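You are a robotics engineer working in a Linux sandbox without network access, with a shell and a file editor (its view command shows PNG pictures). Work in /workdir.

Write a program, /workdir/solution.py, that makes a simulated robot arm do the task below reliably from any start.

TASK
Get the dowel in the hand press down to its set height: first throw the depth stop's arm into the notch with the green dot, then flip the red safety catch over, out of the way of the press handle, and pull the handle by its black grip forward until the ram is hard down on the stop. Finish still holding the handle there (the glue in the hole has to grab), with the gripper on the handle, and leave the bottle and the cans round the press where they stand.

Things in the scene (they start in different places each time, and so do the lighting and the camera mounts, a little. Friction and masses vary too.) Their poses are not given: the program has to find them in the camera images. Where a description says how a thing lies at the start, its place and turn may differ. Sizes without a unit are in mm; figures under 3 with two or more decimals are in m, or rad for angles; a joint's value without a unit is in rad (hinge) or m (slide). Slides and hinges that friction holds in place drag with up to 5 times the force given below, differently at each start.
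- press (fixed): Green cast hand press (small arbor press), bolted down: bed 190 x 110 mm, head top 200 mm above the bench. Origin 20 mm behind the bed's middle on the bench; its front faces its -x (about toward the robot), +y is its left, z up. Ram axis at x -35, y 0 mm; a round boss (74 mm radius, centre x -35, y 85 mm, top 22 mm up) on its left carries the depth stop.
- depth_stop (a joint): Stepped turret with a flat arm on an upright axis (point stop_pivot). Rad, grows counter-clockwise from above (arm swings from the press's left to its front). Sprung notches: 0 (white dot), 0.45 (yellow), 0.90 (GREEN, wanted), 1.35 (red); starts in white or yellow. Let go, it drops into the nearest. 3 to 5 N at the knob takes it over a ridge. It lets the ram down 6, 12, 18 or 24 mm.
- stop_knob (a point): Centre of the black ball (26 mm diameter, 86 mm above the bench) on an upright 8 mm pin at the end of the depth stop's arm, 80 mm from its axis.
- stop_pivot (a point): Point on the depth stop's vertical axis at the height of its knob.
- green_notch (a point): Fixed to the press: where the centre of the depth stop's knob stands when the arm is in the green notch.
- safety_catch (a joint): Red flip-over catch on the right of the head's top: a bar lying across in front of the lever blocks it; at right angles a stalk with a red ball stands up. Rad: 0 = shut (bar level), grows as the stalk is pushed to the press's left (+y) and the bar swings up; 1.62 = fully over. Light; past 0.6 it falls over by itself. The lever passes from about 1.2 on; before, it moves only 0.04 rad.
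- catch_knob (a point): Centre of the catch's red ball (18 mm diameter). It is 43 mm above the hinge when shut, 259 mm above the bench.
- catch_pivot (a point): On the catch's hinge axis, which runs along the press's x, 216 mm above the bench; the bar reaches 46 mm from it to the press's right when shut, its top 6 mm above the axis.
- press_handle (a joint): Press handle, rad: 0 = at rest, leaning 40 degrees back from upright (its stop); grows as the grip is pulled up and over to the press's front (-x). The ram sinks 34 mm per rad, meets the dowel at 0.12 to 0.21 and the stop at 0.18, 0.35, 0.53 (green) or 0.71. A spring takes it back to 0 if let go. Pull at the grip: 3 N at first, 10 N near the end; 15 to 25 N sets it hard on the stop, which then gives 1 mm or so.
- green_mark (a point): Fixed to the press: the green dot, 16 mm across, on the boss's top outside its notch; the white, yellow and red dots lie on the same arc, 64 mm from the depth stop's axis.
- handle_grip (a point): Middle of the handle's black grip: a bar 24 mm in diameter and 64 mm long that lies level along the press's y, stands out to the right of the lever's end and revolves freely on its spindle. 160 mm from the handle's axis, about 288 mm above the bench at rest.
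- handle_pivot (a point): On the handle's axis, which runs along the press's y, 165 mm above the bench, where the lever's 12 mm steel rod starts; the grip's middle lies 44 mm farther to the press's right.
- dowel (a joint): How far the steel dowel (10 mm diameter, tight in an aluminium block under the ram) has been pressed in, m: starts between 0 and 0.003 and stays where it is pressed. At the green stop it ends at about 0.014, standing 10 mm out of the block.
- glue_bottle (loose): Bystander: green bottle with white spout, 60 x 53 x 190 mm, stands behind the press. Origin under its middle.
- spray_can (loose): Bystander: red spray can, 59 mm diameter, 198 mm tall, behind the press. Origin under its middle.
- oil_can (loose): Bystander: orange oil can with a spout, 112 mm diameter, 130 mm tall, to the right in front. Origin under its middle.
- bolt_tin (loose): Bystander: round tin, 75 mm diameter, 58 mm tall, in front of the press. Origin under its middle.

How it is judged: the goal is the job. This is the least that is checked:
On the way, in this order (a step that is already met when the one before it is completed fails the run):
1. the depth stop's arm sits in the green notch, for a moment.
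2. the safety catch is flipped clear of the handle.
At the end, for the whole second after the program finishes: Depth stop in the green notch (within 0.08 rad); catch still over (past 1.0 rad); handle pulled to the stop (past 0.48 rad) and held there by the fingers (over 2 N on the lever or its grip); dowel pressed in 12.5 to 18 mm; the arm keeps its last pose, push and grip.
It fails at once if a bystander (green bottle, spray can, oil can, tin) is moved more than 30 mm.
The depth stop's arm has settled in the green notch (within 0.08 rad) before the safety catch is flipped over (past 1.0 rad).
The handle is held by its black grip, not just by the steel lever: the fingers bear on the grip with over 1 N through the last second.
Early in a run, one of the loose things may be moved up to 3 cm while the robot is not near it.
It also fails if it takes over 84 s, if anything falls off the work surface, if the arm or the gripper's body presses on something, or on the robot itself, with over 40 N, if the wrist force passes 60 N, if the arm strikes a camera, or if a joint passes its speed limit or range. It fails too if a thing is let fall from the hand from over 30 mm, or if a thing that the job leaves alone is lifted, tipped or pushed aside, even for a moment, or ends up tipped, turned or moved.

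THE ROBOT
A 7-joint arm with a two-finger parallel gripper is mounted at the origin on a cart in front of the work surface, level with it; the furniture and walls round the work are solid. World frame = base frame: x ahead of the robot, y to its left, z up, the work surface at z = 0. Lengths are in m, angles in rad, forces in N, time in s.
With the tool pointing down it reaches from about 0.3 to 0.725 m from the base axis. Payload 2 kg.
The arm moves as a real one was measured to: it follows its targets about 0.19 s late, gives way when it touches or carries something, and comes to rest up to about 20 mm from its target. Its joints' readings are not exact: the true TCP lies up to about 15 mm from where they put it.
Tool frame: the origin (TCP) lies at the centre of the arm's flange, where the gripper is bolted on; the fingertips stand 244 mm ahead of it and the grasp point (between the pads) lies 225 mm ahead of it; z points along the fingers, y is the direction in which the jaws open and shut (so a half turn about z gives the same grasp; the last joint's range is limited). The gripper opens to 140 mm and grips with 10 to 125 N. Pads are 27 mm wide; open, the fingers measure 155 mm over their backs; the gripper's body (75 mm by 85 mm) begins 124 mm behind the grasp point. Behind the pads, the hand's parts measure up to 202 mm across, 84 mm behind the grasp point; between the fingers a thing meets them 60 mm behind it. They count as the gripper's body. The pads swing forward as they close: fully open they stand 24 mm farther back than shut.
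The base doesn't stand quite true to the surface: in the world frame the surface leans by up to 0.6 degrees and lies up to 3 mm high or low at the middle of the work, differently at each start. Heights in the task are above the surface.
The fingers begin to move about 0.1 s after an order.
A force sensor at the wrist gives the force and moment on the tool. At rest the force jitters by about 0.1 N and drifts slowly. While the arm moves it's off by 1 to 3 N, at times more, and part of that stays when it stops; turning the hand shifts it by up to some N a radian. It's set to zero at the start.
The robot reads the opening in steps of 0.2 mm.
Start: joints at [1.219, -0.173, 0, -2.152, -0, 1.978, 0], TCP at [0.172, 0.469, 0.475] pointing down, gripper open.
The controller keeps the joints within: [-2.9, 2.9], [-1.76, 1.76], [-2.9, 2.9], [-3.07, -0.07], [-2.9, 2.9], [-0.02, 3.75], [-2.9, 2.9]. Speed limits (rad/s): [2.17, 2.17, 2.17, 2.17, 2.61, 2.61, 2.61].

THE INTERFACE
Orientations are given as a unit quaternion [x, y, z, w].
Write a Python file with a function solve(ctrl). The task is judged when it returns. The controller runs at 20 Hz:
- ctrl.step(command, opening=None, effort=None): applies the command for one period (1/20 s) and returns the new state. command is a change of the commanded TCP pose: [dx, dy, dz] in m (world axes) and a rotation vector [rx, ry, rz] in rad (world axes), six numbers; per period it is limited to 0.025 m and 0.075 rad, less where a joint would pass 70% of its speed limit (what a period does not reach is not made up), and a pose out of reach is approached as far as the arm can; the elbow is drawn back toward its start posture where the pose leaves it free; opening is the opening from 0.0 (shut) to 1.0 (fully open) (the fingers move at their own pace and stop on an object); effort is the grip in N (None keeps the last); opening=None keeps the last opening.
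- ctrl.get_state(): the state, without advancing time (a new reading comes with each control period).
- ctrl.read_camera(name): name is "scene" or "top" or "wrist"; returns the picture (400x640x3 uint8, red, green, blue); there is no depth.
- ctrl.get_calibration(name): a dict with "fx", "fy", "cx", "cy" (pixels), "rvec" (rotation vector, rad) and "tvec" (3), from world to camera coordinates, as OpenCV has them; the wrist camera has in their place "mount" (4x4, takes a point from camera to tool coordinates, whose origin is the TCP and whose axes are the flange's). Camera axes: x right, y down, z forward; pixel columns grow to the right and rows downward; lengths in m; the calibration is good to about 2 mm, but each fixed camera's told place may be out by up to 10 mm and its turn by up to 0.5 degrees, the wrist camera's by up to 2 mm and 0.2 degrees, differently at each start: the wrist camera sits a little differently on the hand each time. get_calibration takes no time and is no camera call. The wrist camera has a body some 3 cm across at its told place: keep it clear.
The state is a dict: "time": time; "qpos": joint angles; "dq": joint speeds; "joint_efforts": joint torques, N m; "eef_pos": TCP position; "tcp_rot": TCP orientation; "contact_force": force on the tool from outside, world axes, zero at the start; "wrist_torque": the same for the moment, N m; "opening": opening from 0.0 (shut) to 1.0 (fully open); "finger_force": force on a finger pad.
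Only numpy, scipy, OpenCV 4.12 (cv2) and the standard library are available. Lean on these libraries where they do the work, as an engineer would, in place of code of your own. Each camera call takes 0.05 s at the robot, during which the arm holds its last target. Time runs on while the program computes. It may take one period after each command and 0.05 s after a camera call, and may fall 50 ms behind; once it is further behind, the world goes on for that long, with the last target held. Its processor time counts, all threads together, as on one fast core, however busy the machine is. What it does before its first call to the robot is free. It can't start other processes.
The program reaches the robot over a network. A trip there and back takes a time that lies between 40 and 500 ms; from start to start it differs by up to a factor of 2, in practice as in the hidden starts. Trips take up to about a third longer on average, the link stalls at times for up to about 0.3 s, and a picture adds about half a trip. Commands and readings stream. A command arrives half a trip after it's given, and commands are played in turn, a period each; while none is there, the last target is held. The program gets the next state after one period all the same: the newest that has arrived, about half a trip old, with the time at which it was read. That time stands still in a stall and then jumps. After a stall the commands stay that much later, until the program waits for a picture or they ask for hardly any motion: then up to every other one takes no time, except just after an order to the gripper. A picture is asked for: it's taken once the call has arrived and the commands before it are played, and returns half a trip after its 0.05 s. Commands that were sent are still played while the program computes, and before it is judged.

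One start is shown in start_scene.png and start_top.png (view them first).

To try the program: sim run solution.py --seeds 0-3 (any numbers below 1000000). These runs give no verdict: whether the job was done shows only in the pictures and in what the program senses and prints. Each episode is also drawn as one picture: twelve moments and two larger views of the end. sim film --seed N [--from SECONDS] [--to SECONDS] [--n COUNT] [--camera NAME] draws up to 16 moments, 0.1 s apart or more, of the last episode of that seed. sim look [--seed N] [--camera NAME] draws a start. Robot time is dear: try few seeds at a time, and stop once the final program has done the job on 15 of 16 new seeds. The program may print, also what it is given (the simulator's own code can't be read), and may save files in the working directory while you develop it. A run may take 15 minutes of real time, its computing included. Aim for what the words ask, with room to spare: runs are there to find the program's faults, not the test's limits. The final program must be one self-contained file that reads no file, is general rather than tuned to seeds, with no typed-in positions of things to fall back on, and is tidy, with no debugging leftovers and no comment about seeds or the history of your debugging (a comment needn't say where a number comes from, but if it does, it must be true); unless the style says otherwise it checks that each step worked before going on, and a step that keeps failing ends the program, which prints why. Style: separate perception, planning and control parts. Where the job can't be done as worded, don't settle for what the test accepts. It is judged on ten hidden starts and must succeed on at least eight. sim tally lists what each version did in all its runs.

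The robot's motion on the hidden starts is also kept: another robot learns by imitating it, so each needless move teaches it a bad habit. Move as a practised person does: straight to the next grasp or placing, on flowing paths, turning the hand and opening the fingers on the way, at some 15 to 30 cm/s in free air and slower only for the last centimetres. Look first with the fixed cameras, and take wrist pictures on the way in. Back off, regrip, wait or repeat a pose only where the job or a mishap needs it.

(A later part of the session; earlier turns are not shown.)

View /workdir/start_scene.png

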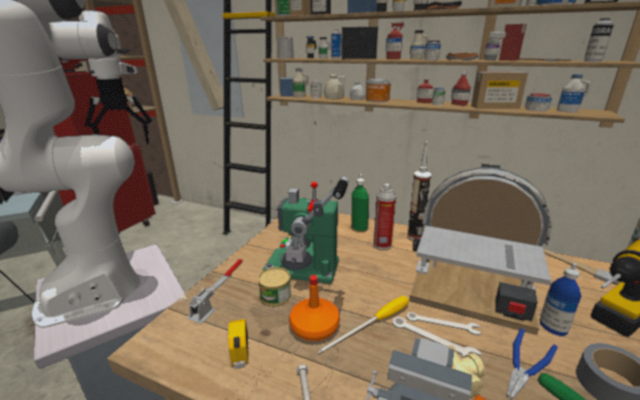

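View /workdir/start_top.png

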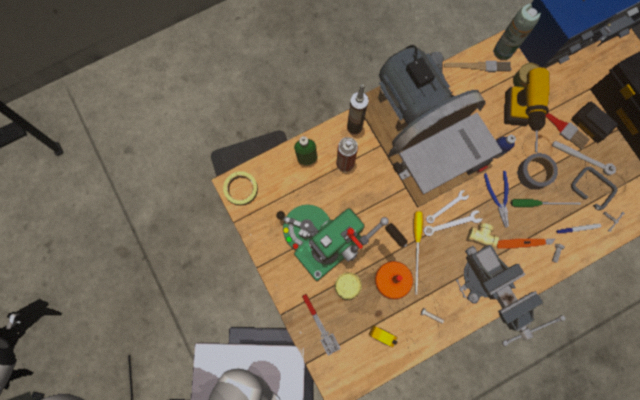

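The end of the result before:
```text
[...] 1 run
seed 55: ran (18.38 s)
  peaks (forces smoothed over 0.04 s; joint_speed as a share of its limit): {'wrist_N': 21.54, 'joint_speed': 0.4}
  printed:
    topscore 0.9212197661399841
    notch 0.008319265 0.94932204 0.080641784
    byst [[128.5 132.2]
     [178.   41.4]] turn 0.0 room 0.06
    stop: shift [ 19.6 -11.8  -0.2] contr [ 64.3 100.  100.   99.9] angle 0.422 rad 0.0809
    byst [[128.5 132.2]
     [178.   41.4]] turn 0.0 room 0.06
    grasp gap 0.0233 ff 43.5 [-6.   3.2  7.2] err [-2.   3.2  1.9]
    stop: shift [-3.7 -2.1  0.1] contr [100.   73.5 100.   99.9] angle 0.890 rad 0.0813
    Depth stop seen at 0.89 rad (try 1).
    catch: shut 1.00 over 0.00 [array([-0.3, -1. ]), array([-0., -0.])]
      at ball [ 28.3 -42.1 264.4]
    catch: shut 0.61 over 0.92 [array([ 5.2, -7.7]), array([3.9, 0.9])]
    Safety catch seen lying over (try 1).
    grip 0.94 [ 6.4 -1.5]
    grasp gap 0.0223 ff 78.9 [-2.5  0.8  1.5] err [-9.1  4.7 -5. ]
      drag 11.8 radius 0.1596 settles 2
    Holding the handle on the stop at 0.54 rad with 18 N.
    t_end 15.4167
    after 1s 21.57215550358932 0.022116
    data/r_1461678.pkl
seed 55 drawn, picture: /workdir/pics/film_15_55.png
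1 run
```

```bash
cd /workdir; grep -v '#DBG' dev.py > solution.py; cat solution.py
```

```bash
cd /workdir; sim run solution.py --seeds 1000-1003
```

```text
"""Press a dowel home with a hand press: set the depth stop, flip the catch, pull the handle."""
from collections import deque
from dataclasses import dataclass
from itertools import product

import cv2
import numpy as np
from scipy.interpolate import BSpline
from scipy.ndimage import map_coordinates
from scipy.optimize import least_squares, minimize
from scipy.spatial.transform import Rotation

# ----------------------------------------------------------------------------------------------
# The press, in its own frame (m, rad)
# ----------------------------------------------------------------------------------------------

WHITE, YELLOW, GREEN, RED = 0.0, 0.45, 0.90, 1.35      # notches of the depth stop
STOP_AXIS = np.array([-0.035, 0.085, 0.0])
STOP_ZERO = np.pi / 6                                  # from the press's +y to the white notch
KNOB_ARM, KNOB_RADIUS = 0.080, 0.013
DOT_RADIUS = 0.008
DOT_COLOURS = {YELLOW: "yellow", GREEN: "green", RED: "red"}
CATCH_HINGE = np.array([0.026, -0.024, 0.216])
CATCH_STALK, CATCH_BALL_RADIUS, CATCH_OVER = 0.043, 0.009, 1.62
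GRIP_HUB = np.array([0.0, -0.104, 0.165])              # centre of the circle of the grip's middle
LEVER, LEVER_LEAN = 0.160, np.radians(40)
GRIP_RADIUS, GRIP_LENGTH = 0.012, 0.064
HANDLE_ON_STOP = 0.53
BYSTANDER_RADIUS = 0.030                               # of the glue bottle and the spray can
X, Y, Z = np.eye(3)


def on_stop_arc(angle, radius, height):
    a = STOP_ZERO + angle
    return STOP_AXIS + [-radius * np.sin(a), radius * np.cos(a), height]


def stop_knob(angle):
    return on_stop_arc(angle, KNOB_ARM, 0.086)


def notch_dot(angle):
    return on_stop_arc(angle, 0.064, 0.022)


def catch_ball(angle):
    return CATCH_HINGE + CATCH_STALK * np.array([0.0, np.sin(angle), np.cos(angle)])


def handle_grip(angle):
    lean = LEVER_LEAN - angle
    return GRIP_HUB + LEVER * np.array([np.sin(lean), 0.0, np.cos(lean)])


def stop_angle(point):
    x, y, _ = point - STOP_AXIS
    return np.arctan2(-x, y) - STOP_ZERO


def handle_angle(point):
    x, _, z = point - GRIP_HUB
    return LEVER_LEAN - np.arctan2(x, z)


def ring(centre, radius, u=X, v=Y):
    a = np.linspace(0.0, 2 * np.pi, 24, endpoint=False)[:, None]
    return centre + radius * (np.cos(a) * u + np.sin(a) * v)


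@dataclass
class Press:
    """Where the press stands in the world."""
    origin: np.ndarray
    yaw: float

    @property
    def rotation(self):
        return Rotation.from_rotvec(self.yaw * Z)

    def to_world(self, points):
        return self.rotation.apply(points) + self.origin

    def to_local(self, points):
        return self.rotation.apply(points - self.origin, inverse=True)


class StepFailed(Exception):
    pass


# ----------------------------------------------------------------------------------------------
# Perception
# ----------------------------------------------------------------------------------------------

def ramp(value, low, high):
    return np.clip((value - low) / (high - low), 0.0, 1.0)


def likeness(image, colour):
    """How well each pixel matches a named paint, 0 to 1; ratios keep shadows from mattering."""
    r, g, b = cv2.split(image.astype(np.float32) + 4.0)
    if colour == "casting":
        return ramp(g / r, 1.2, 1.6) * ramp(b / g, 0.35, 0.5) * ramp(b / g, 1.0, 0.85)
    if colour == "green":
        return ramp(g / np.maximum(r, b), 2.1, 3.1) * ramp(g, 40, 70)
    if colour == "red":
        return ramp(r / g, 2.0, 3.2) * ramp(r / b, 2.0, 3.2) * ramp((g - b) / r, 0.25, 0.15)
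    if colour == "yellow":
        return ramp(g / b, 2.5, 4.0) * ramp(g / r, 0.5, 0.6) * ramp(g / r, 1.3, 1.1)
    return ramp(np.log(np.maximum(np.maximum(r, g), b)), 5.0, 3.2)


class View:
    """A picture with the camera pose (camera to world) it was taken from."""

    def __init__(self, image, calibration, rotation, position):
        self.image, self.rotation, self.position = image, rotation, position
        self.focal = np.array([calibration["fx"], calibration["fy"]])
        self.centre = np.array([calibration["cx"], calibration["cy"]])

    def project(self, points):
        local = (points - self.position) @ self.rotation
        return local[..., :2] / local[..., 2:] * self.focal + self.centre

    def point_at_height(self, pixel, height):
        ray = self.rotation @ np.append((pixel - self.centre) / self.focal, 1.0)
        return self.position + ray * (height - self.position[2]) / ray[2]

    def sample(self, layer, points):
        return map_coordinates(layer, self.project(points).T[::-1], order=1)


def fixed_view(ctrl, name):
    calibration = ctrl.get_calibration(name)
    rotation = Rotation.from_rotvec(np.ravel(calibration["rvec"])).as_matrix().T
    position = -rotation @ np.ravel(calibration["tvec"])
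    return View(ctrl.read_camera(name), calibration, rotation, position)


def wrist_view(ctrl):
    calibration = ctrl.get_calibration("wrist")
    image = ctrl.read_camera("wrist")
    state = ctrl.get_state()
    tool, mount = Rotation.from_quat(state["tcp_rot"]).as_matrix(), np.array(calibration["mount"])
    return View(image, calibration, tool @ mount[:3, :3], state["eef_pos"] + tool @ mount[:3, 3])


def top_patches():
    """Groups of points on the untouched press that show one colour from above."""
    along = np.linspace(-1.0, 1.0, 5)[:, None]
    return [
        ("green", notch_dot(GREEN)[None]),
        ("red", notch_dot(RED)[None]),
        ("red", catch_ball(0.0)[None]),
        ("red", CATCH_HINGE + [0.0, -0.028, 0.006] + 0.012 * along * Y),
        ("black", handle_grip(0.0) + 0.027 * along * Y),
        ("casting", np.array([on_stop_arc(a, 0.062, 0.022) for a in np.linspace(-1.5, -0.5, 5)])),
        ("casting", [0.025, 0.018, 0.200] + 0.03 * along * X),
    ]


def find_press(view):
    """Fit the press to the top picture: try every turn about each green spot, then polish."""
    patches = top_patches()
    layers = {colour: cv2.GaussianBlur(likeness(view.image, colour), (0, 0), 1.3)
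              for colour in {colour for colour, _ in patches}}

    def score(poses):
        poses = np.atleast_2d(poses)
        turns = Rotation.from_rotvec(poses[:, 2:] * Z).as_matrix().transpose(0, 2, 1)
        origins = (poses * [1.0, 1.0, 0.0])[:, None]
        return np.mean([view.sample(layers[colour], points @ turns + origins).mean(axis=0)
                        for colour, points in patches], axis=0)

    spots = cv2.connectedComponentsWithStats((layers["green"] > 0.15).astype(np.uint8))[3][1:]
    if len(spots) == 0:
        return None
    dot, yaws = notch_dot(GREEN), np.arange(-np.pi, np.pi, 0.02)
    offsets = Rotation.from_rotvec(yaws[:, None] * Z).apply(dot)
    poses = np.vstack([np.column_stack([(view.point_at_height(spot, dot[2]) - offsets)[:, :2], yaws])
                       for spot in spots])
    start = poses[np.argmax(score(poses))]
    simplex = start + np.vstack([np.zeros(3), np.diag([0.003, 0.003, 0.02])])
    fit = minimize(lambda pose: -score(pose)[0], start, method="Nelder-Mead",
                   options={"initial_simplex": simplex, "maxfev": 50})
    return Press(np.append(fit.x[:2], 0.0), fit.x[2]) if -fit.fun > 0.5 else None


def find_notch(view, press):
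    """The starting notch: the black knob stands over it and the arm hides its dot."""
    black = cv2.GaussianBlur(likeness(view.image, "black"), (0, 0), 1.5)
    yellow = cv2.GaussianBlur(likeness(view.image, "yellow"), (0, 0), 1.0)
    in_white, in_yellow = view.sample(black, press.to_world([stop_knob(WHITE), stop_knob(YELLOW)]))
    dot_shows = view.sample(yellow, press.to_world([notch_dot(YELLOW)]))[0]
    return WHITE if in_white + 0.5 * dot_shows > in_yellow + 0.25 else YELLOW


def find_tall_bystanders(view, press):
    """Axes (press frame) of the green bottle and the red can, where they stand near the stop."""
    r, g, b = cv2.split(view.image.astype(np.float32) + 4.0)
    bottle, can = (g > 1.12 * r) & (b < 0.8 * g), (r > 1.5 * g) & (b > 0.75 * g)
    bed = list(product((-0.123, 0.083), (-0.063, 0.063), (0.0, 0.025)))
    head = list(product((-0.07, 0.08), (-0.08, 0.05), (0.0, 0.2)))
    boss = np.vstack([ring(STOP_AXIS, 0.082), ring(STOP_AXIS + 0.022 * Z, 0.082)])
    axes = []
    for mask, height in ((bottle, 0.07), (can, 0.05)):
        mask = mask.astype(np.uint8)
        for part in (bed, head, boss):
            corners = np.round(view.project(press.to_world(part))).astype(np.int32)
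            cv2.fillConvexPoly(mask, cv2.convexHull(corners), 0)
        mask = cv2.morphologyEx(cv2.medianBlur(mask, 3), cv2.MORPH_CLOSE, np.ones((7, 7), np.uint8))
        _, _, stats, centres = cv2.connectedComponentsWithStats(mask)
        axes += [press.to_local(view.point_at_height(centre, height))[:2]
                 for centre in centres[1:][stats[1:, cv2.CC_STAT_AREA] > 40]]
    return [axis for axis in axes if np.linalg.norm(axis - STOP_AXIS[:2]) < 0.25]


def find_outline(view, rim, colour, reach):
    """Slide the outline of a convex part (world points) up to `reach` pixels over the picture.

    Returns the pixel of the part's centre and the share of the outline that lies on an edge.
    """
    centre = view.project(rim.mean(axis=0))
    hull = cv2.convexHull((view.project(rim) - centre).astype(np.float32))[:, 0]
    half = int(np.abs(hull).max()) + reach + 4
    if half > 150 or np.any(centre < 0) or np.any(centre >= view.image.shape[1::-1]):
        return centre, 0.0
    hull = np.vstack([hull, hull[0]])
    around = np.append(0.0, np.cumsum(np.linalg.norm(np.diff(hull, axis=0), axis=1)))
    stations = np.linspace(0.0, around[-1], 32, endpoint=False)
    outline = np.column_stack([np.interp(stations, around, column) for column in hull.T])
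    outward = (np.roll(outline, -1, axis=0) - np.roll(outline, 1, axis=0))[:, ::-1] * [1.0, -1.0]
    outward *= 1.5 / np.linalg.norm(outward, axis=1, keepdims=True)
    layer = likeness(cv2.getRectSubPix(view.image, (2 * half + 1,) * 2, tuple(centre)), colour)
    inside, outside = (np.array([cv2.getRectSubPix(layer, (2 * reach + 1,) * 2, tuple(point + half))
                                 for point in side]) for side in (outline - outward, outline + outward))
    match = np.tanh((inside - outside) / 0.2).mean(axis=0)
    _, best, _, peak = cv2.minMaxLoc(match)
    if best < 0.01:
        return centre, 0.0
    top = cv2.moments(np.maximum(cv2.getRectSubPix(match, (7, 7), peak) - 0.85 * best, 0.0))
    return centre + peak - reach - 3 + np.array([top["m10"], top["m01"]]) / top["m00"], best


@dataclass
class Sighting:
    """A point of the press and the pixel at which it was found."""
    point: np.ndarray
    pixel: np.ndarray
    match: float

    @property
    def seen(self):
        return self.match > 0.55


def sight_dot(view, press, notch, reach):
    rim = press.to_world(ring(notch_dot(notch), DOT_RADIUS))
    return Sighting(notch_dot(notch), *find_outline(view, rim, DOT_COLOURS[notch], reach))


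def sight_ball(view, press, point, radius, colour, reach):
    centre = press.to_world(point)
    across = np.linalg.svd((centre - view.position)[None])[2][1:]
    return Sighting(point, *find_outline(view, ring(centre, radius, *across), colour, reach))


def sight_grip(view, press, angle, reach):
    middle = handle_grip(angle)
    ends = [ring(middle + side * GRIP_LENGTH * Y, GRIP_RADIUS, X, Z) for side in (-0.5, 0.5)]
    return Sighting(middle, *find_outline(view, press.to_world(np.vstack(ends)), "black", reach))


def shifted_onto(view, press, sighting):
    """The press, slid over the bench until the sighted point falls on its pixel."""
    expected = press.to_world(sighting.point)
    return Press(press.origin + view.point_at_height(sighting.pixel, expected[2]) - expected, press.yaw)


def refit(view, press, sightings, slack):
    """Move the press to agree with the sightings; `slack` is the doubt about its place so far."""
    sightings = [s for s in sightings if s.seen]
    points, pixels = np.array([s.point for s in sightings]), np.array([s.pixel for s in sightings])
    doubt = np.array([slack, slack, 0.004, 0.012])

    def moved(change):
        return Press(press.origin + (change * doubt)[:3], press.yaw + (change * doubt)[3])

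    def residuals(change):
        return np.append((view.project(moved(change).to_world(points)) - pixels) / 1.5, change)

    return moved(least_squares(residuals, np.zeros(4), method="lm", xtol=1e-3, ftol=1e-3).x)


def inspect_stop(view, press):
    """The press's pose from the dots on its boss, and the knob's centre in that frame."""
    def sight_dots(guess):
        return [sight_dot(view, guess, notch, 4) for notch in DOT_COLOURS]

    leads = [sight_dot(view, press, notch, 40) for notch in DOT_COLOURS]
    guesses = [shifted_onto(view, press, lead) for lead in leads if lead.seen]
    dots = max(map(sight_dots, guesses), key=lambda dots: sum(s.match for s in dots), default=[])
    if not any(dot.seen for dot in dots):
        raise StepFailed("the wrist camera does not see the dots of the depth stop")
    fitted = refit(view, press, dots, 0.02)
    knob = max((sight_ball(view, fitted, stop_knob(angle), KNOB_RADIUS, "black", 6)
                for angle in np.linspace(WHITE, RED, 10)), key=lambda s: s.match)
    if not knob.seen:
        raise StepFailed("the wrist camera does not see the depth stop's knob")
    centre = view.point_at_height(knob.pixel, fitted.to_world(knob.point)[2])
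    return fitted, fitted.to_local(centre)


def inspect_catch(view, press):
    """Whether the catch lies over, and the sighting of its ball."""
    shut, over = (sight_ball(view, press, catch_ball(angle), CATCH_BALL_RADIUS, "red", reach)
                  for angle, reach in ((0.0, 24), (CATCH_OVER, 11)))
    if not over.seen and shut.match < 0.75:
        raise StepFailed("the wrist camera does not see the safety catch's ball")
    return over.seen, over if over.seen else shut


# ----------------------------------------------------------------------------------------------
# Planning. A hand pose is [x, y, z, yaw, tilt]: the grasp point, the heading of the tool's x
# axis and the lean of the fingers about that axis. A path is an array of closely spaced poses.
# ----------------------------------------------------------------------------------------------

GRASP_DEPTH, TIP_BEYOND_GRASP, FULL_OPENING = 0.225, 0.019, 0.140
SQUARE = np.pi / 2              # yaw in the press's frame at which the jaws open along its x
OVER_BYSTANDERS = 0.25          # height of the grasp point that takes the fingertips over them
HANDLE_TILT = 0.3               # leans the wrist to the press's front, which saves reach
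SHORTFALL = 0.007               # joint friction leaves the hand about this short of where it heads


def hand_pose(press, point, yaw=SQUARE, tilt=0.0):
    return np.append(press.to_world(point), [press.yaw + yaw, tilt])


def curve(*poses):
    """A path from the first pose to the last that rounds the corners at the others."""
    degree = min(2, len(poses) - 1)
    knots = np.pad(np.linspace(0.0, 1.0, len(poses) - degree + 1), degree, mode="edge")
    return BSpline(knots, np.array(poses), degree)(np.linspace(0.0, 1.0, 200))


def timed(path, period, speed, braking):
    """One pose per period along a path: speed up, cruise, brake. Turning counts as travel."""
    lengths = np.linalg.norm(np.diff(path, axis=0) * [1.0, 1.0, 1.0, 0.2, 0.3], axis=1) + 1e-9
    done = np.append(0.0, np.cumsum(lengths))
    pace = np.minimum(speed, np.sqrt(2 * np.minimum(0.8 * done, braking * (done[-1] - done))))
    times = np.append(0.0, np.cumsum(2 * lengths / (pace[1:] + pace[:-1])))
    ticks = np.linspace(0.0, times[-1], int(np.ceil(times[-1] / period)) + 1)[1:]
    return np.column_stack([np.interp(ticks, times, column) for column in path.T])


def choose_knob_yaw(knob, bystanders):
    """Jaws along the stop's arm, turned from there as far as room from the bystanders asks."""
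    along_arm = STOP_ZERO + stop_angle(knob)
    turns = np.linspace(0.0, 1.3, 27)
    yaws = along_arm + turns
    room = np.full(len(yaws), 0.06)
    for axis in bystanders:
        x, y = axis - knob[:2]
        in_hand = np.abs([x * np.cos(yaws) + y * np.sin(yaws), x * np.sin(yaws) - y * np.cos(yaws)])
        past_fingers = np.maximum(in_hand.T - [0.020, 0.075], 0.0)
        room = np.minimum(room, np.linalg.norm(past_fingers, axis=1) - BYSTANDER_RADIUS)
    return yaws[np.argmax(room - 0.01 * turns)]


def path_over_knob(start, press, knob, yaw):
    return curve(start, hand_pose(press, [*knob[:2], OVER_BYSTANDERS], yaw))


def path_onto_knob(start, press, knob, yaw):
    above = [hand_pose(press, knob + rise * Z, yaw) for rise in (0.15, 0.10, -0.004)]
    return curve(start, *above)


def path_round_stop(start, press, turn):
    """Swing the hand about the stop's axis, so that the knob does not twist in the fingers."""
    axis, turns = press.to_world(STOP_AXIS), np.linspace(0.0, turn, 100)
    points = axis + Rotation.from_rotvec(turns[:, None] * Z).apply(start[:3] - axis)
    return np.column_stack([points, start[3] + turns, np.zeros_like(turns)])


def path_up_from_knob(start, press):
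    """Straight up past the head, then to where the stop and the catch are both in view."""
    rises = [np.concatenate([start[:2], [height], start[3:]]) for height in (0.15, 0.24)]
    return curve(start, *rises, hand_pose(press, [-0.09, 0.07, 0.30]))


def path_through_catch(start, press, deeper):
    """Round the front of the ball to its right, sweep it over, and rise on toward the handle."""
    x, y, z = catch_ball(0.0) + SHORTFALL * X + (TIP_BEYOND_GRASP - 0.014 - deeper) * Z
    hook = [[x - 0.07, y - 0.02, z + 0.03], [x - 0.03, y - 0.06, z + 0.01], [x, y - 0.055, z]]
    sweep = [[x, y - 0.03, z], [x, y + 0.01, z], [x, y + 0.035, z], [x, y + 0.035, z + 0.05]]
    return curve(start, *(hand_pose(press, point) for point in hook + sweep),
                 hand_pose(press, [x + 0.005, y - 0.005, 0.355], tilt=0.1))


def path_onto_grip(start, press):
    """Aims a little to the rear, so that the closing fingers leave the handle on its rest."""
    back = np.array([-np.sin(HANDLE_TILT), 0.0, np.cos(HANDLE_TILT)])
    aim = handle_grip(0.0) + (SHORTFALL + 0.006) * X
    return curve(start, *(hand_pose(press, aim + gap * back, tilt=HANDLE_TILT)
                          for gap in (0.075, 0.04, -0.004)))


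def pull_direction(press, angle):
    lean = LEVER_LEAN - angle
    return press.rotation.apply([-np.cos(lean), 0.0, np.sin(lean)])


# ----------------------------------------------------------------------------------------------
# Control
# ----------------------------------------------------------------------------------------------

PERIOD = 0.05
TRIES = 3
LOOKING_GAP, KNOB_GAP, PUSHING_GAP, GRIP_GAP = 0.090, 0.052, 0.008, 0.070
SETTING_PULL, HARDEST_PULL = 19.0, 36.0


class Arm:
    """Streams hand poses to the robot and trims away the arm's lasting tracking error."""

    def __init__(self, ctrl):
        self.ctrl, self.state = ctrl, ctrl.get_state()
        self.sent_position = np.array(self.state["eef_pos"])
        self.sent_rotation = Rotation.from_quat(self.state["tcp_rot"])
        heading = self.sent_rotation.apply(X)
        self.target = np.append(self.point, [np.arctan2(heading[1], heading[0]), 0.0])
        self.trail = deque([self.target[:3]] * 10, maxlen=10)
        self.trim, self.force_zero = np.zeros(3), np.zeros(3)
        self.finger_order = (None, None)

    @property
    def point(self):
        return self.state["eef_pos"] + Rotation.from_quat(self.state["tcp_rot"]).apply(GRASP_DEPTH * Z)

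    @property
    def force(self):
        return self.state["contact_force"] - self.force_zero

    @property
    def gap(self):
        return self.state["opening"] * FULL_OPENING

    def set_fingers(self, gap, effort=None):
        """Takes effect with the next step."""
        self.finger_order = (gap / FULL_OPENING, effort)

    def step(self, pose):
        rotation = Rotation.from_euler("xz", [np.pi - pose[4], pose[3]])
        position = pose[:3] + self.trim - rotation.apply(GRASP_DEPTH * Z)
        turn = (rotation * self.sent_rotation.inv()).as_rotvec()
        self.state = self.ctrl.step(np.append(position - self.sent_position, turn), *self.finger_order)
        self.sent_position, self.sent_rotation, self.target = position, rotation, pose
        self.finger_order = (None, None)
        self.trail.append(pose[:3])

    def update_trim(self):
        """Integrate the distance from the stretch of path on which the lagging arm should be."""
        stretch = np.array(self.trail)[:-4]
        stretch = np.linspace(stretch[:-1], stretch[1:], 8).reshape(-1, 3)
        errors = stretch - self.point
        error = errors[np.argmin(np.linalg.norm(errors, axis=1))]
        # The error is mostly joint friction, so it goes stale as the arm travels on.
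        self.trim *= np.exp(-np.abs(self.trail[-1] - self.trail[-2]) / 0.08)
        self.trim = np.clip(self.trim + 0.09 * np.clip(error, -0.008, 0.008), -0.02, 0.02)

    def follow(self, path, speed=0.28, braking=0.6, in_contact=False, gap_on_arrival=None):
        poses = timed(path, PERIOD, speed, braking)
        for index, pose in enumerate(poses):
            if gap_on_arrival is not None and index == max(len(poses) - 6, 0):
                self.set_fingers(gap_on_arrival)
            self.step(pose)
            load = np.linalg.norm(self.force)
            if load > (35.0 if in_contact else 18.0):
                for earlier in poses[index::-1][:12]:
                    self.step(earlier)
                raise StepFailed(f"the hand ran into something ({load:.0f} N)")
            if not in_contact:
                self.update_trim()

    def settle(self, tolerance):
        """Let the arm catch up: to `tolerance` sideways, less closely along the long pads."""
        for _ in range(20):
            error = self.point - self.target[:3]
            if np.linalg.norm(error[:2]) < tolerance and abs(error[2]) < 0.014:
                break
            self.step(self.target)
            self.update_trim()

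    def hold(self, periods):
        for _ in range(periods):
            self.step(self.target)

    def look(self):
        """A wrist picture, taken once the lagging arm has arrived."""
        self.hold(4)
        return wrist_view(self.ctrl)

    def grasp(self, width, effort):
        """Zero the force and shut the fingers; true if they stopped on something about `width` across."""
        self.force_zero = np.array(self.state["contact_force"])
        self.set_fingers(0.0, effort)
        for _ in range(40):
            before, read_at = self.gap, self.state["time"]
            self.step(self.target)
            stopped = self.state["time"] > read_at and abs(self.gap - before) < 0.0005
            if stopped and (self.state["finger_force"] > 0.3 * effort or self.gap < 0.002):
                break
        return abs(self.gap - width) < 0.008

    def release(self, gap):
        clear = min(self.gap + 0.008, gap - 0.002)
        self.set_fingers(gap)
        for _ in range(30):
            self.step(self.target)
            if self.gap > clear:
                break


def examine(arm, inspect, press):
    """A wrist picture and what `inspect` makes of it; a picture that fails is taken again."""
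    for tries_left in reversed(range(TRIES)):
        view = arm.look()
        try:
            return view, inspect(view, press)
        except StepFailed:
            if not tries_left:
                raise


def throw_knob(arm, press, knob):
    """Carry the held knob round until the arm's own readings put it in the green notch."""
    goal = stop_angle(press.to_local(arm.point)) + GREEN - stop_angle(knob)

    def left():
        return goal - stop_angle(press.to_local(arm.point))

    for _ in range(TRIES):
        arm.follow(path_round_stop(arm.target, press, left()), speed=0.22, in_contact=True)
        for _ in range(12):
            if abs(left()) < 0.15:
                return
            arm.hold(1)


def set_depth_stop(arm, press, notch, bystanders):
    """Returns the refined press and the wrist picture that shows the stop in the green notch."""
    yaw = choose_knob_yaw(stop_knob(notch), bystanders)
    arm.set_fingers(LOOKING_GAP)
    arm.follow(path_over_knob(arm.target, press, stop_knob(notch), yaw), speed=0.32)
    _, (press, knob) = examine(arm, inspect_stop, press)
    for attempt in range(TRIES):
        yaw = choose_knob_yaw(knob, bystanders)
        arm.set_fingers(KNOB_GAP)
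        arm.follow(path_onto_knob(arm.target, press, knob, yaw), braking=0.25)
        arm.settle(0.004)
        if arm.grasp(2 * KNOB_RADIUS, 40.0):
            throw_knob(arm, press, knob)
        arm.release(KNOB_GAP)
        arm.follow(path_up_from_knob(arm.target, press))
        view, (press, knob) = examine(arm, inspect_stop, press)
        if abs(stop_angle(knob) - GREEN) < 0.06:
            print(f"Depth stop seen at {stop_angle(knob):.2f} rad (try {attempt + 1}).")
            return press, view
    raise StepFailed(f"the depth stop stays at {stop_angle(knob):.2f} rad, not in the green notch")


def flip_catch(arm, press, view):
    """Returns the refined press and the wrist picture that shows the catch lying over."""
    _, ball = inspect_catch(view, press)
    for attempt in range(TRIES):
        press = shifted_onto(view, press, ball)
        arm.set_fingers(PUSHING_GAP)
        path = path_through_catch(arm.target, press, deeper=0.004 * attempt)
        arm.follow(path, speed=0.17, gap_on_arrival=GRIP_GAP)
        view, (is_over, ball) = examine(arm, inspect_catch, press)
        if is_over:
            print(f"Safety catch seen lying over (try {attempt + 1}).")
            return press, view
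    raise StepFailed("the safety catch does not go over")


def take_handle(arm, press, view):
    """Grasp the middle of the black grip; returns the refined press."""
    lookout = arm.target
    for _ in range(TRIES):
        grip = sight_grip(view, press, 0.0, 22)
        if not grip.seen:
            raise StepFailed("the wrist camera does not see the handle's grip")
        press = shifted_onto(view, press, grip)
        path = path_onto_grip(lookout, press)
        arm.follow(path, braking=0.3)
        arm.settle(0.017)
        if arm.grasp(2 * GRIP_RADIUS, 80.0):
            return press
        arm.release(GRIP_GAP)
        arm.follow(path[::-1])
        view = arm.look()
    raise StepFailed("the fingers do not close on the handle's grip")


def pull_handle(arm, press):
    """Lead the grip along its arc, yielding sideways, until it stands still under a firm pull."""
    rest = press.to_world(handle_grip(0.0))
    start, seat = arm.target, arm.point - rest
    lead, wanted = 0.0, SETTING_PULL
    angles = deque(maxlen=6)
    for tick in range(300):
        angle = handle_angle(press.to_local(arm.point - seat))
        forward = pull_direction(press, angle)
        pull = -arm.force @ forward
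        if arm.gap < GRIP_RADIUS:
            raise StepFailed("the grip slipped out of the fingers")
        still = len(angles) == angles.maxlen and np.ptp(angles) < 0.004
        if angle < HANDLE_ON_STOP - 0.035:
            # Stay a little above the dowel's drag, whatever that is.
            wanted = np.clip(pull + 7.0, SETTING_PULL, HARDEST_PULL)
            if still and pull > HARDEST_PULL - 2.0:
                break
        elif still and wanted - 1.5 < pull < wanted + 4.0:
            return angle, pull
        top_speed = min(0.8, 0.16 * (tick + 1)) if angle < HANDLE_ON_STOP - 0.12 else 0.18
        lead += PERIOD * np.clip(0.04 * (wanted - pull), -0.3, top_speed)
        arm.trim += 4e-5 * (arm.force + pull * forward)
        on_arc = min(lead, HANDLE_ON_STOP)
        point = press.to_world(handle_grip(on_arc)) + LEVER * (lead - on_arc) * pull_direction(press, on_arc)
        read_at = arm.state["time"]
        arm.step(start + np.append(point - rest, [0.0, 0.0]))
        if arm.state["time"] > read_at:
            angles.append(angle)
        if lead > 1.3:
            break
    raise StepFailed(f"the handle does not come to rest on the stop ({angle:.2f} rad, {pull:.0f} N)")


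def survey(ctrl):
    for _ in range(TRIES):
        view = fixed_view(ctrl, "top")
        press = find_press(view)
        if press is not None:
            return press, find_notch(view, press), find_tall_bystanders(view, press)
    raise StepFailed("the top camera does not find the press")


def solve(ctrl):
    try:
        press, notch, bystanders = survey(ctrl)
        arm = Arm(ctrl)
        press, view = set_depth_stop(arm, press, notch, bystanders)
        press, view = flip_catch(arm, press, view)
        press = take_handle(arm, press, view)
        angle, pull = pull_handle(arm, press)
        print(f"Holding the handle on the stop at {angle:.2f} rad with {pull:.0f} N.")
    except StepFailed as failure:
        print(f"Stopped: {failure}.")
```

```text
seed 1000: ran (16.92 s)
  peaks (forces smoothed over 0.04 s; joint_speed as a share of its limit): {'wrist_N': 20.7, 'joint_speed': 0.4}
  printed:
    Depth stop seen at 0.90 rad (try 1).
    Safety catch seen lying over (try 1).
    Holding the handle on the stop at 0.54 rad with 20 N.
seed 1001: ran (17.46 s)
  peaks (forces smoothed over 0.04 s; joint_speed as a share of its limit): {'wrist_N': 21.44, 'joint_speed': 0.44}
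  printed:
    Depth stop seen at 0.89 rad (try 1).
    Safety catch seen lying over (try 1).
    Holding the handle on the stop at 0.54 rad with 18 N.
seed 1002: ran (17.37 s)
  peaks (forces smoothed over 0.04 s; joint_speed as a share of its limit): {'wrist_N': 21.79, 'joint_speed': 0.3}
  printed:
    Depth stop seen at 0.89 rad (try 1).
    Safety catch seen lying over (try 1).
    Holding the handle on the stop at 0.54 rad with 20 N.
seed 1003: ran (17.68 s)
  peaks (forces smoothed over 0.04 s; joint_speed as a share of its limit): {'wrist_N': 21.13, 'joint_speed': 0.42}
  printed:
    Depth stop seen at 0.90 rad (try 1).
    Safety catch seen lying over (try 1).
    Holding the handle on the stop at 0.54 rad with 20 N.
seed 1000 drawn, picture: /workdir/pics/film_19_1000.png
seed 1001 drawn, picture: /workdir/pics/film_19_1001.png
seed 1002 drawn, picture: /workdir/pics/film_19_1002.png
seed 1003 drawn, picture: /workdir/pics/film_19_1003.png
4 run
```

View /workdir/pics/film_19_1001.png

```bash
cd /workdir; sim run solution.py --seeds 1004-1009 | grep -v -e drawn -e printed; sim tally | tail -2
```

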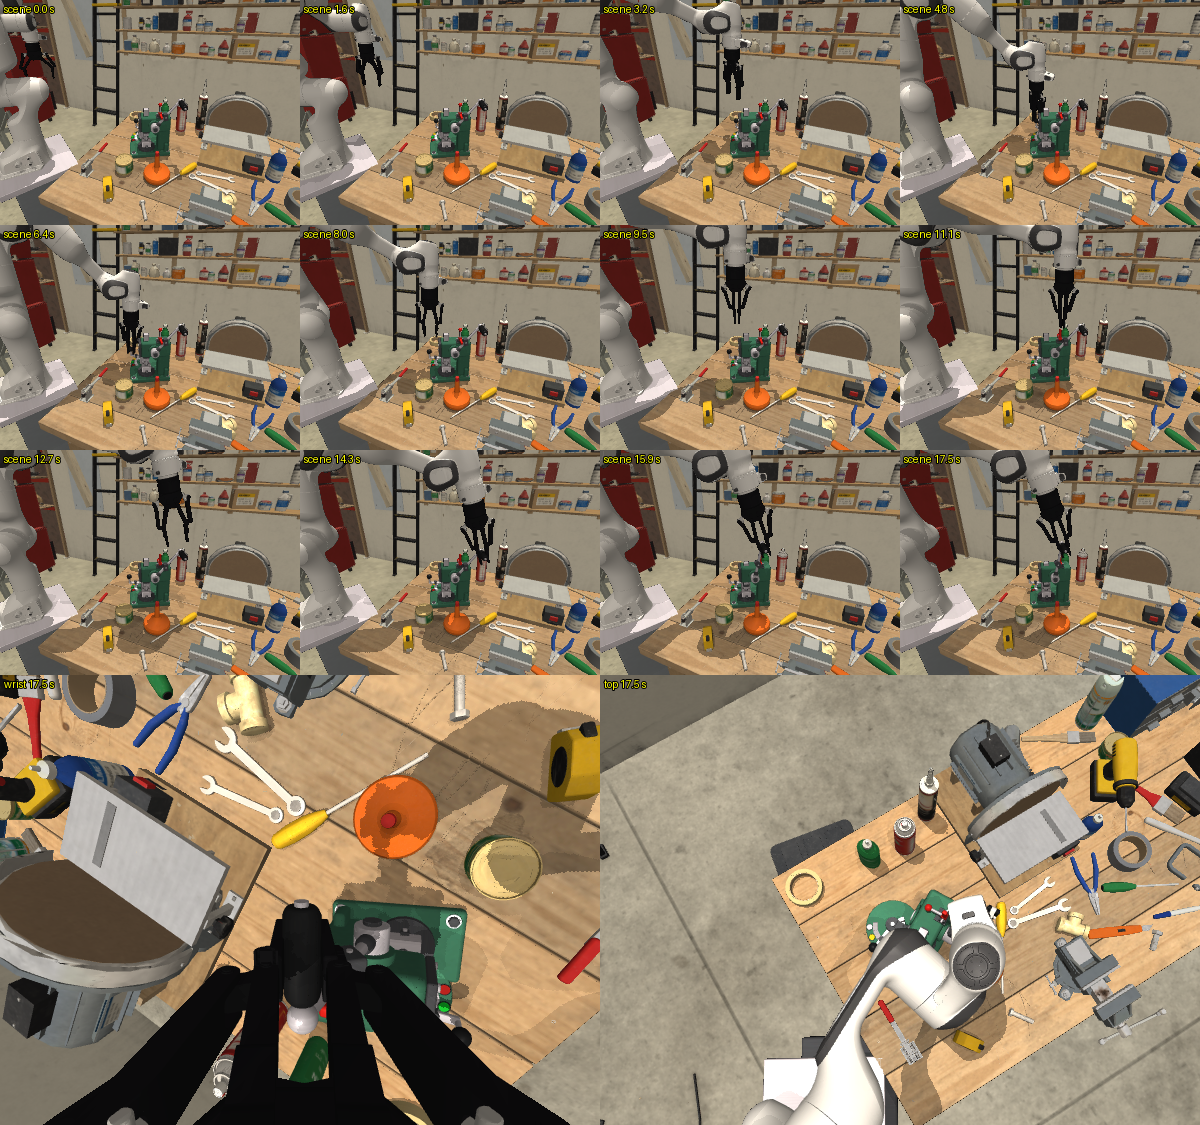

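```text
seed 1004: ran (17.25 s)
  peaks (forces smoothed over 0.04 s; joint_speed as a share of its limit): {'wrist_N': 22.5, 'joint_speed': 0.4}
    Depth stop seen at 0.91 rad (try 1).
    Safety catch seen lying over (try 1).
    Holding the handle on the stop at 0.54 rad with 21 N.
seed 1005: ran (16.73 s)
  peaks (forces smoothed over 0.04 s; joint_speed as a share of its limit): {'wrist_N': 21.82, 'joint_speed': 0.36}
    Depth stop seen at 0.89 rad (try 1).
    Safety catch seen lying over (try 1).
    Holding the handle on the stop at 0.54 rad with 21 N.
seed 1006: ran (16.87 s)
  peaks (forces smoothed over 0.04 s; joint_speed as a share of its limit): {'wrist_N': 19.51, 'joint_speed': 0.37}
    Depth stop seen at 0.89 rad (try 1).
    Safety catch seen lying over (try 1).
    Holding the handle on the stop at 0.54 rad with 18 N.
seed 1007: ran (16.61 s)
  peaks (forces smoothed over 0.04 s; joint_speed as a share of its limit): {'wrist_N': 21.18, 'joint_speed': 0.4}
    Depth stop seen at 0.88 rad (try 1).
    Safety catch seen lying over (try 1).
    Holding the handle on the stop at 0.54 rad with 18 N.
seed 1008: ran (17.35 s)
  peaks (forces smoothed over 0.04 s; joint_speed as a share of its limit): {'wrist_N': 23.57, 'joint_speed': 0.32}
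    Depth stop seen at 0.91 rad (try 1).
    Safety catch seen lying over (try 1).
    Holding the handle on the stop at 0.55 rad with 22 N.
seed 1009: ran (16.3 s)
  peaks (forces smoothed over 0.04 s; joint_speed as a share of its limit): {'wrist_N': 20.3, 'joint_speed': 0.38}
    Depth stop seen at 0.89 rad (try 1).
    Safety catch seen lying over (try 1).
    Holding the handle on the stop at 0.54 rad with 20 N.
6 run
version 7, dev.py: 2 runs, on seeds 55,58; peak wrist force 24 N, highest fall 0 mm, largest shift of a thing to be left alone 1 mm
version 8, solution.py as it stands: 10 runs, on seeds 1000-1009; peak wrist force 24 N, highest fall 0 mm, largest shift of a thing to be left alone 1 mm
```

```bash
cd /workdir; sim run solution.py --seeds 1010-1015 | grep -v -e drawn -e printed; sim tally | tail -1; python3 -c "
import cv2,glob,numpy as np
T=[]
for s in range(1000,1016):
    i=cv2.imread(glob.glob(f'pics/film_*_{s}.png')[0]);t=np.hstack([i[850:1100,220:520],i[790:1040,780:1030]]);cv2.putText(t,str(s),(5,22),0,.8,(255,255,255),2);T.append(t)
cv2.imwrite('a.png',np.vstack([np.hstack(T[i:i+4]) for i in range(0,16,4)]))"
```

View /workdir/a.png

```text
seed 1010: ran (16.47 s)
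  peaks (forces smoothed over 0.04 s; joint_speed as a share of its limit): {'wrist_N': 20.92, 'joint_speed': 0.32}
    Depth stop seen at 0.89 rad (try 1).
    Safety catch seen lying over (try 1).
    Holding the handle on the stop at 0.54 rad with 20 N.
seed 1011: ran (17.1 s)
  peaks (forces smoothed over 0.04 s; joint_speed as a share of its limit): {'wrist_N': 22.29, 'joint_speed': 0.41}
    Depth stop seen at 0.91 rad (try 1).
    Safety catch seen lying over (try 1).
    Holding the handle on the stop at 0.54 rad with 21 N.
seed 1012: ran (11.51 s)
  peaks (forces smoothed over 0.04 s; joint_speed as a share of its limit): {'wrist_N': 13.32, 'joint_speed': 0.35}
    Depth stop seen at 0.89 rad (try 1).
    Stopped: the hand ran into something (25 N).
seed 1013: ran (17.3 s)
  peaks (forces smoothed over 0.04 s; joint_speed as a share of its limit): {'wrist_N': 20.45, 'joint_speed': 0.4}
    Depth stop seen at 0.89 rad (try 1).
    Safety catch seen lying over (try 1).
    Holding the handle on the stop at 0.54 rad with 19 N.
seed 1014: ran (16.43 s)
  peaks (forces smoothed over 0.04 s; joint_speed as a share of its limit): {'wrist_N': 21.74, 'joint_speed': 0.37}
    Depth stop seen at 0.88 rad (try 1).
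    Safety catch seen lying over (try 1).
    Holding the handle on the stop at 0.54 rad with 18 N.
seed 1015: ran (18.12 s)
  peaks (forces smoothed over 0.04 s; joint_speed as a share of its limit): {'wrist_N': 20.38, 'joint_speed': 0.38}
    Depth stop seen at 0.92 rad (try 1).
    Safety catch seen lying over (try 1).
    Holding the handle on the stop at 0.54 rad with 20 N.
6 run
version 8, solution.py as it stands: 16 runs, on seeds 1000-1015; peak wrist force 24 N, highest fall 0 mm, largest shift of a thing to be left alone 1 mm
```

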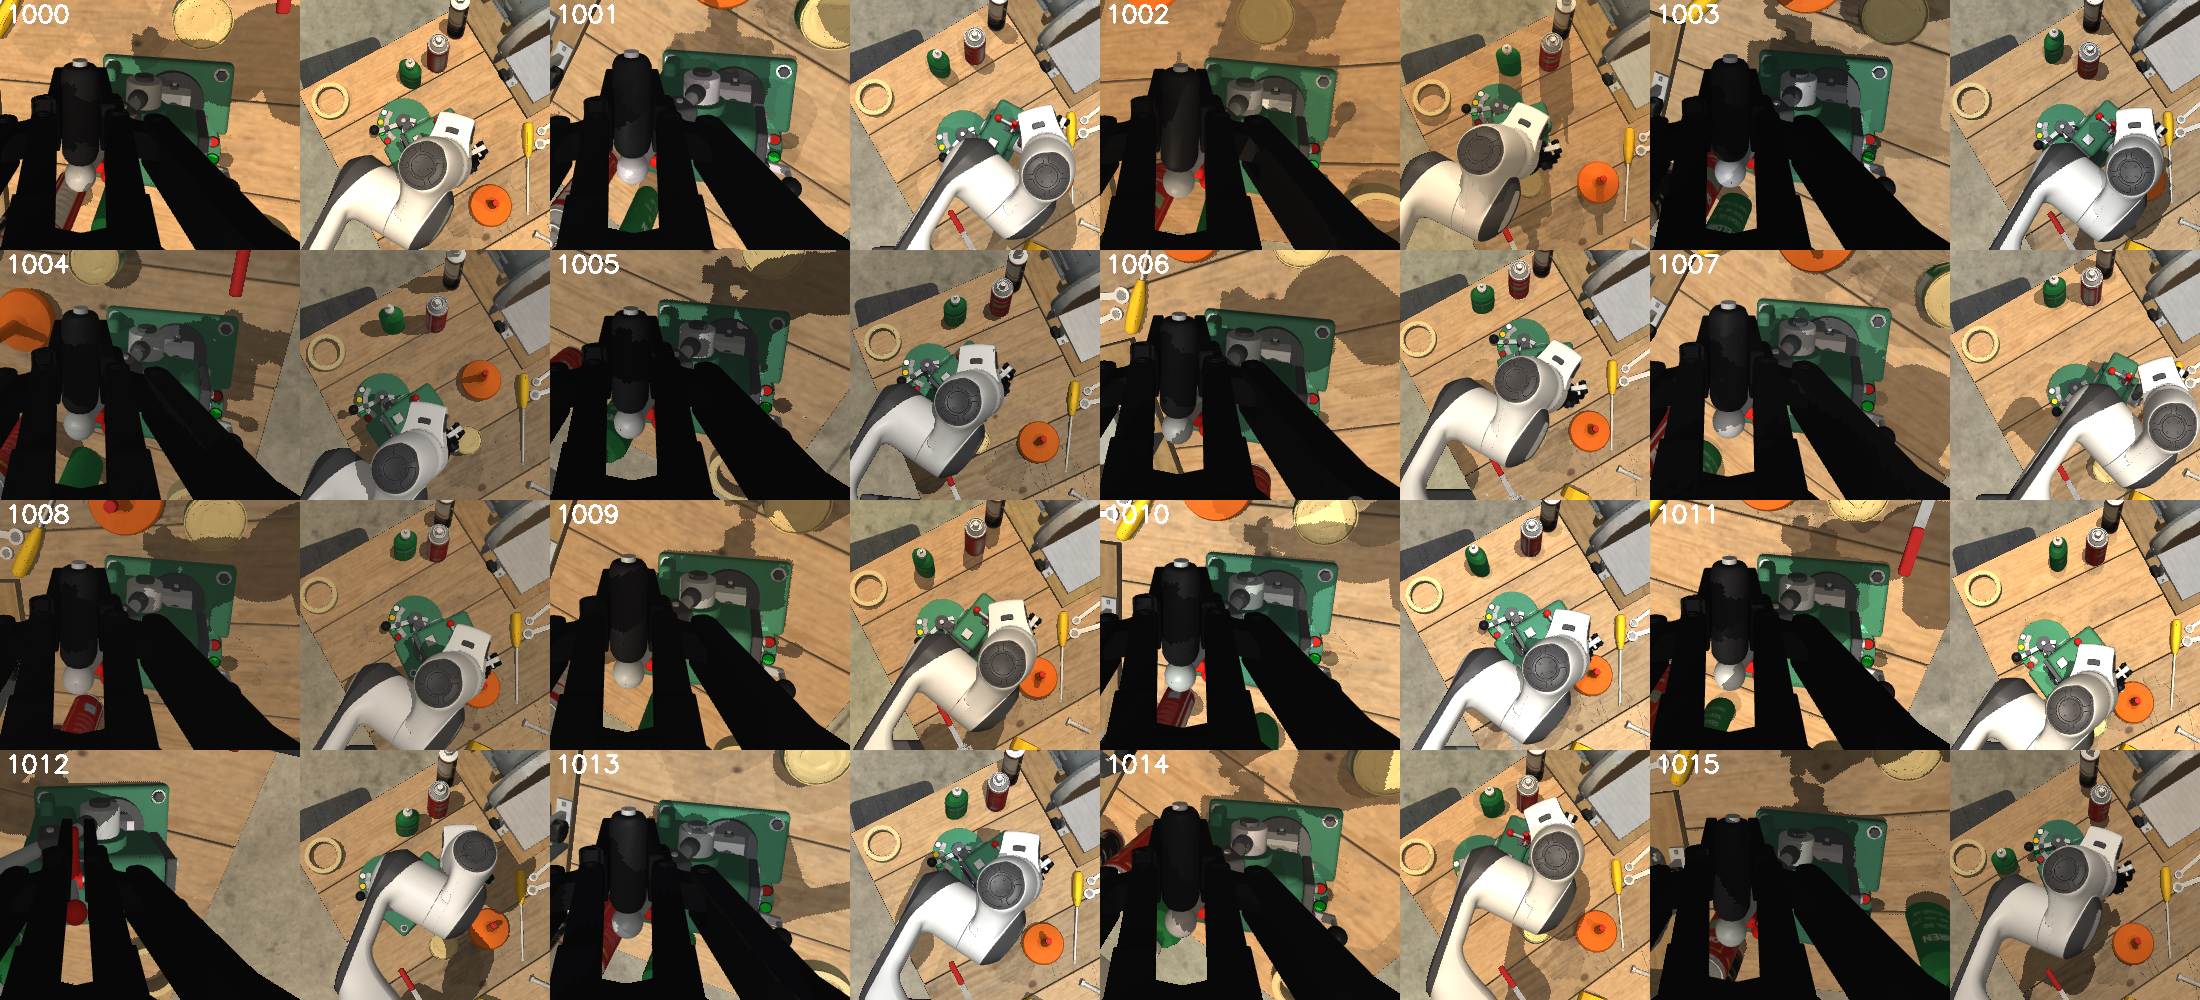

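```bash
cd /workdir; for c in wrist scene; do p=$(sim film --seed 1012 --from 9.2 --to 10.7 --n 16 --camera $c | grep -o '/workdir.*png'); cp $p $c.png; done; python3 -c "
import cv2,numpy as np
def tiles(f,x,y):
    i=cv2.imread(f);return [cv2.resize(i[225*(k//4)+y:225*(k//4)+y+80,300*(k%4)+x:300*(k%4)+x+60],None,fx=4,fy=4,interpolation=cv2.INTER_CUBIC) for k in range(16)]
w=tiles('wrist.png',120,110);s=tiles('scene.png',135,65)
cv2.imwrite('a.png',np.vstack([np.hstack(t) for t in (w[:8],s[:8],w[8:],s[8:])]))"
```

View /workdir/a.png

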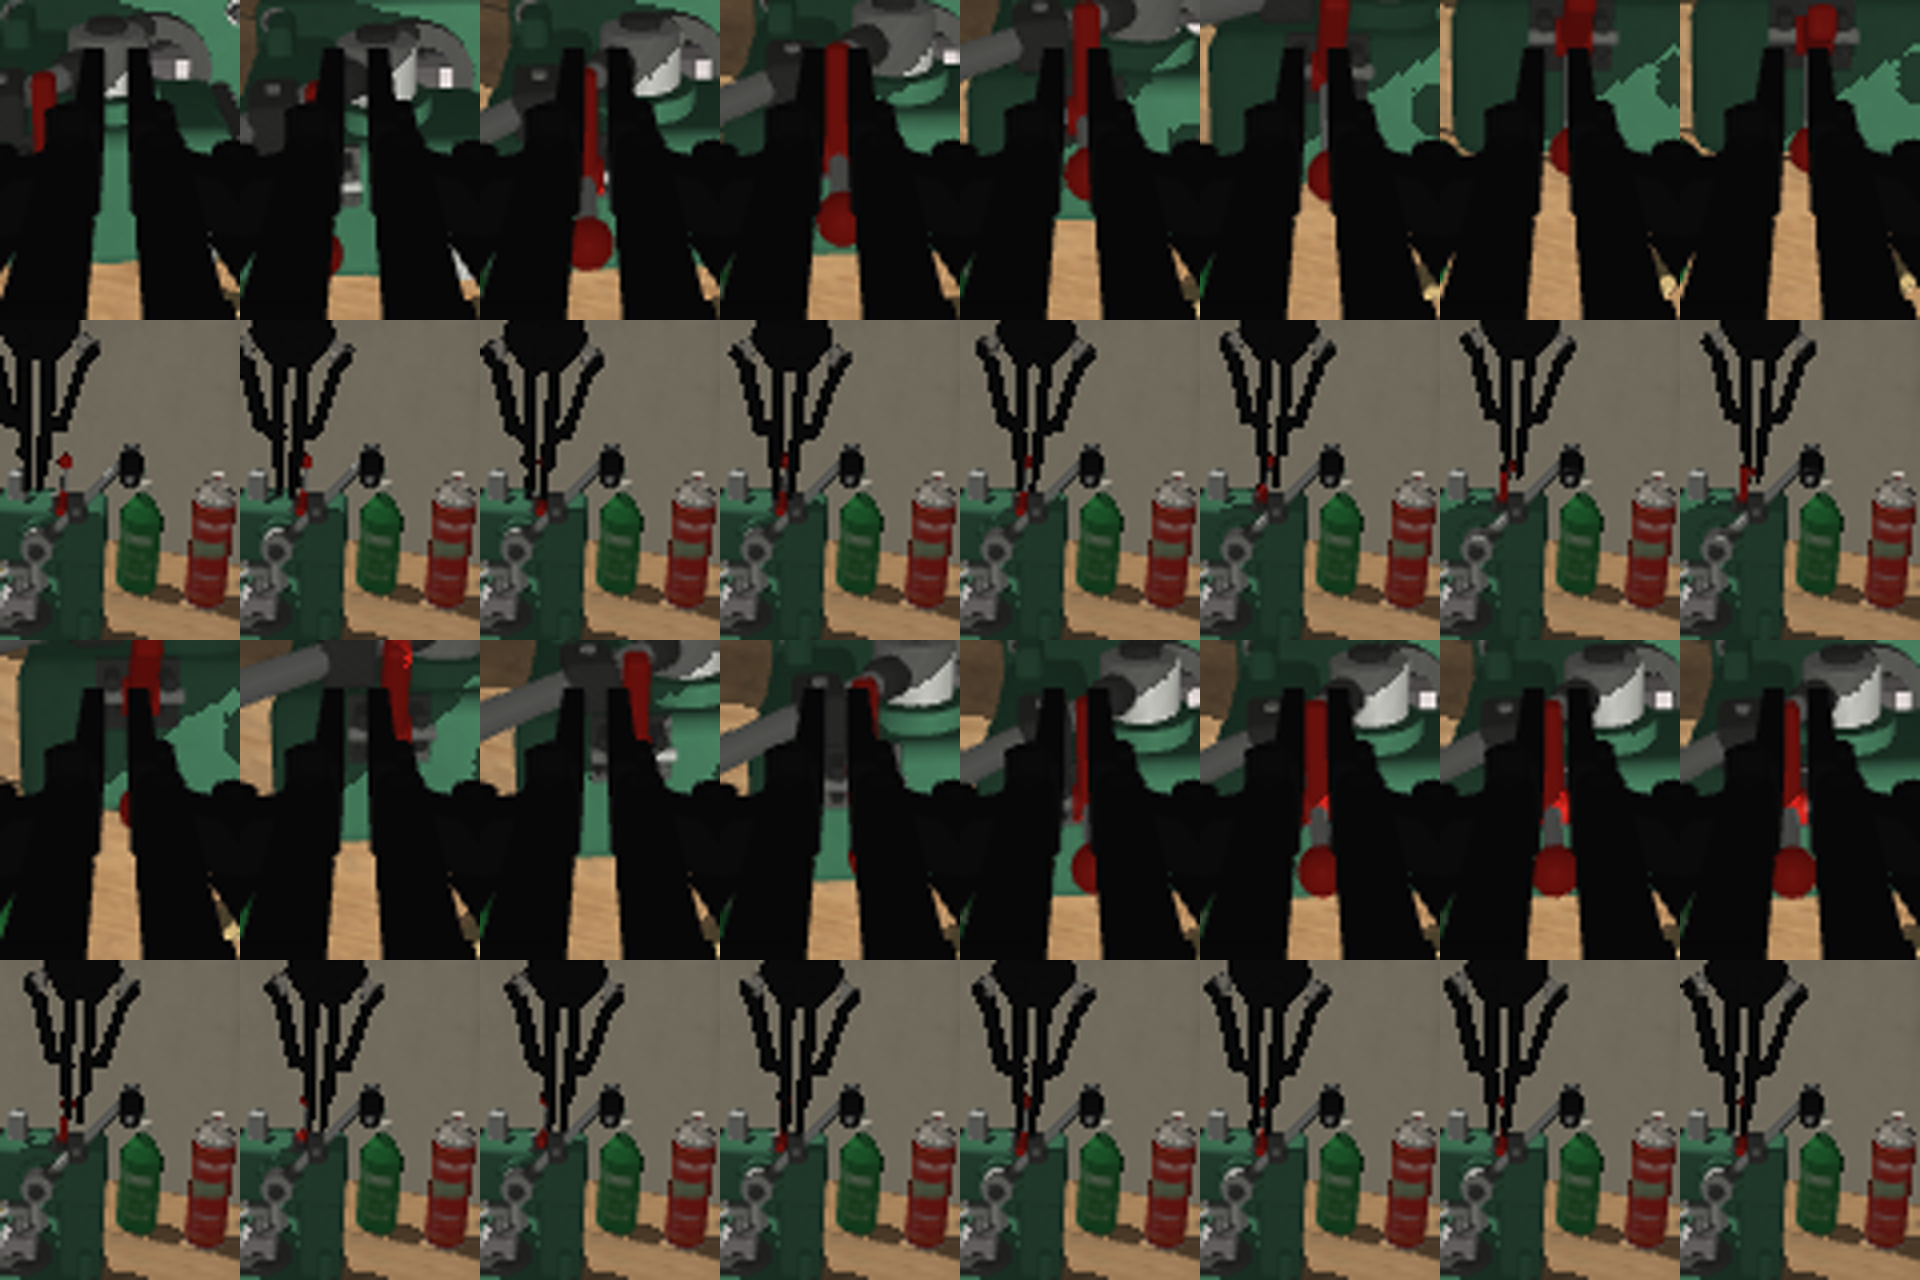

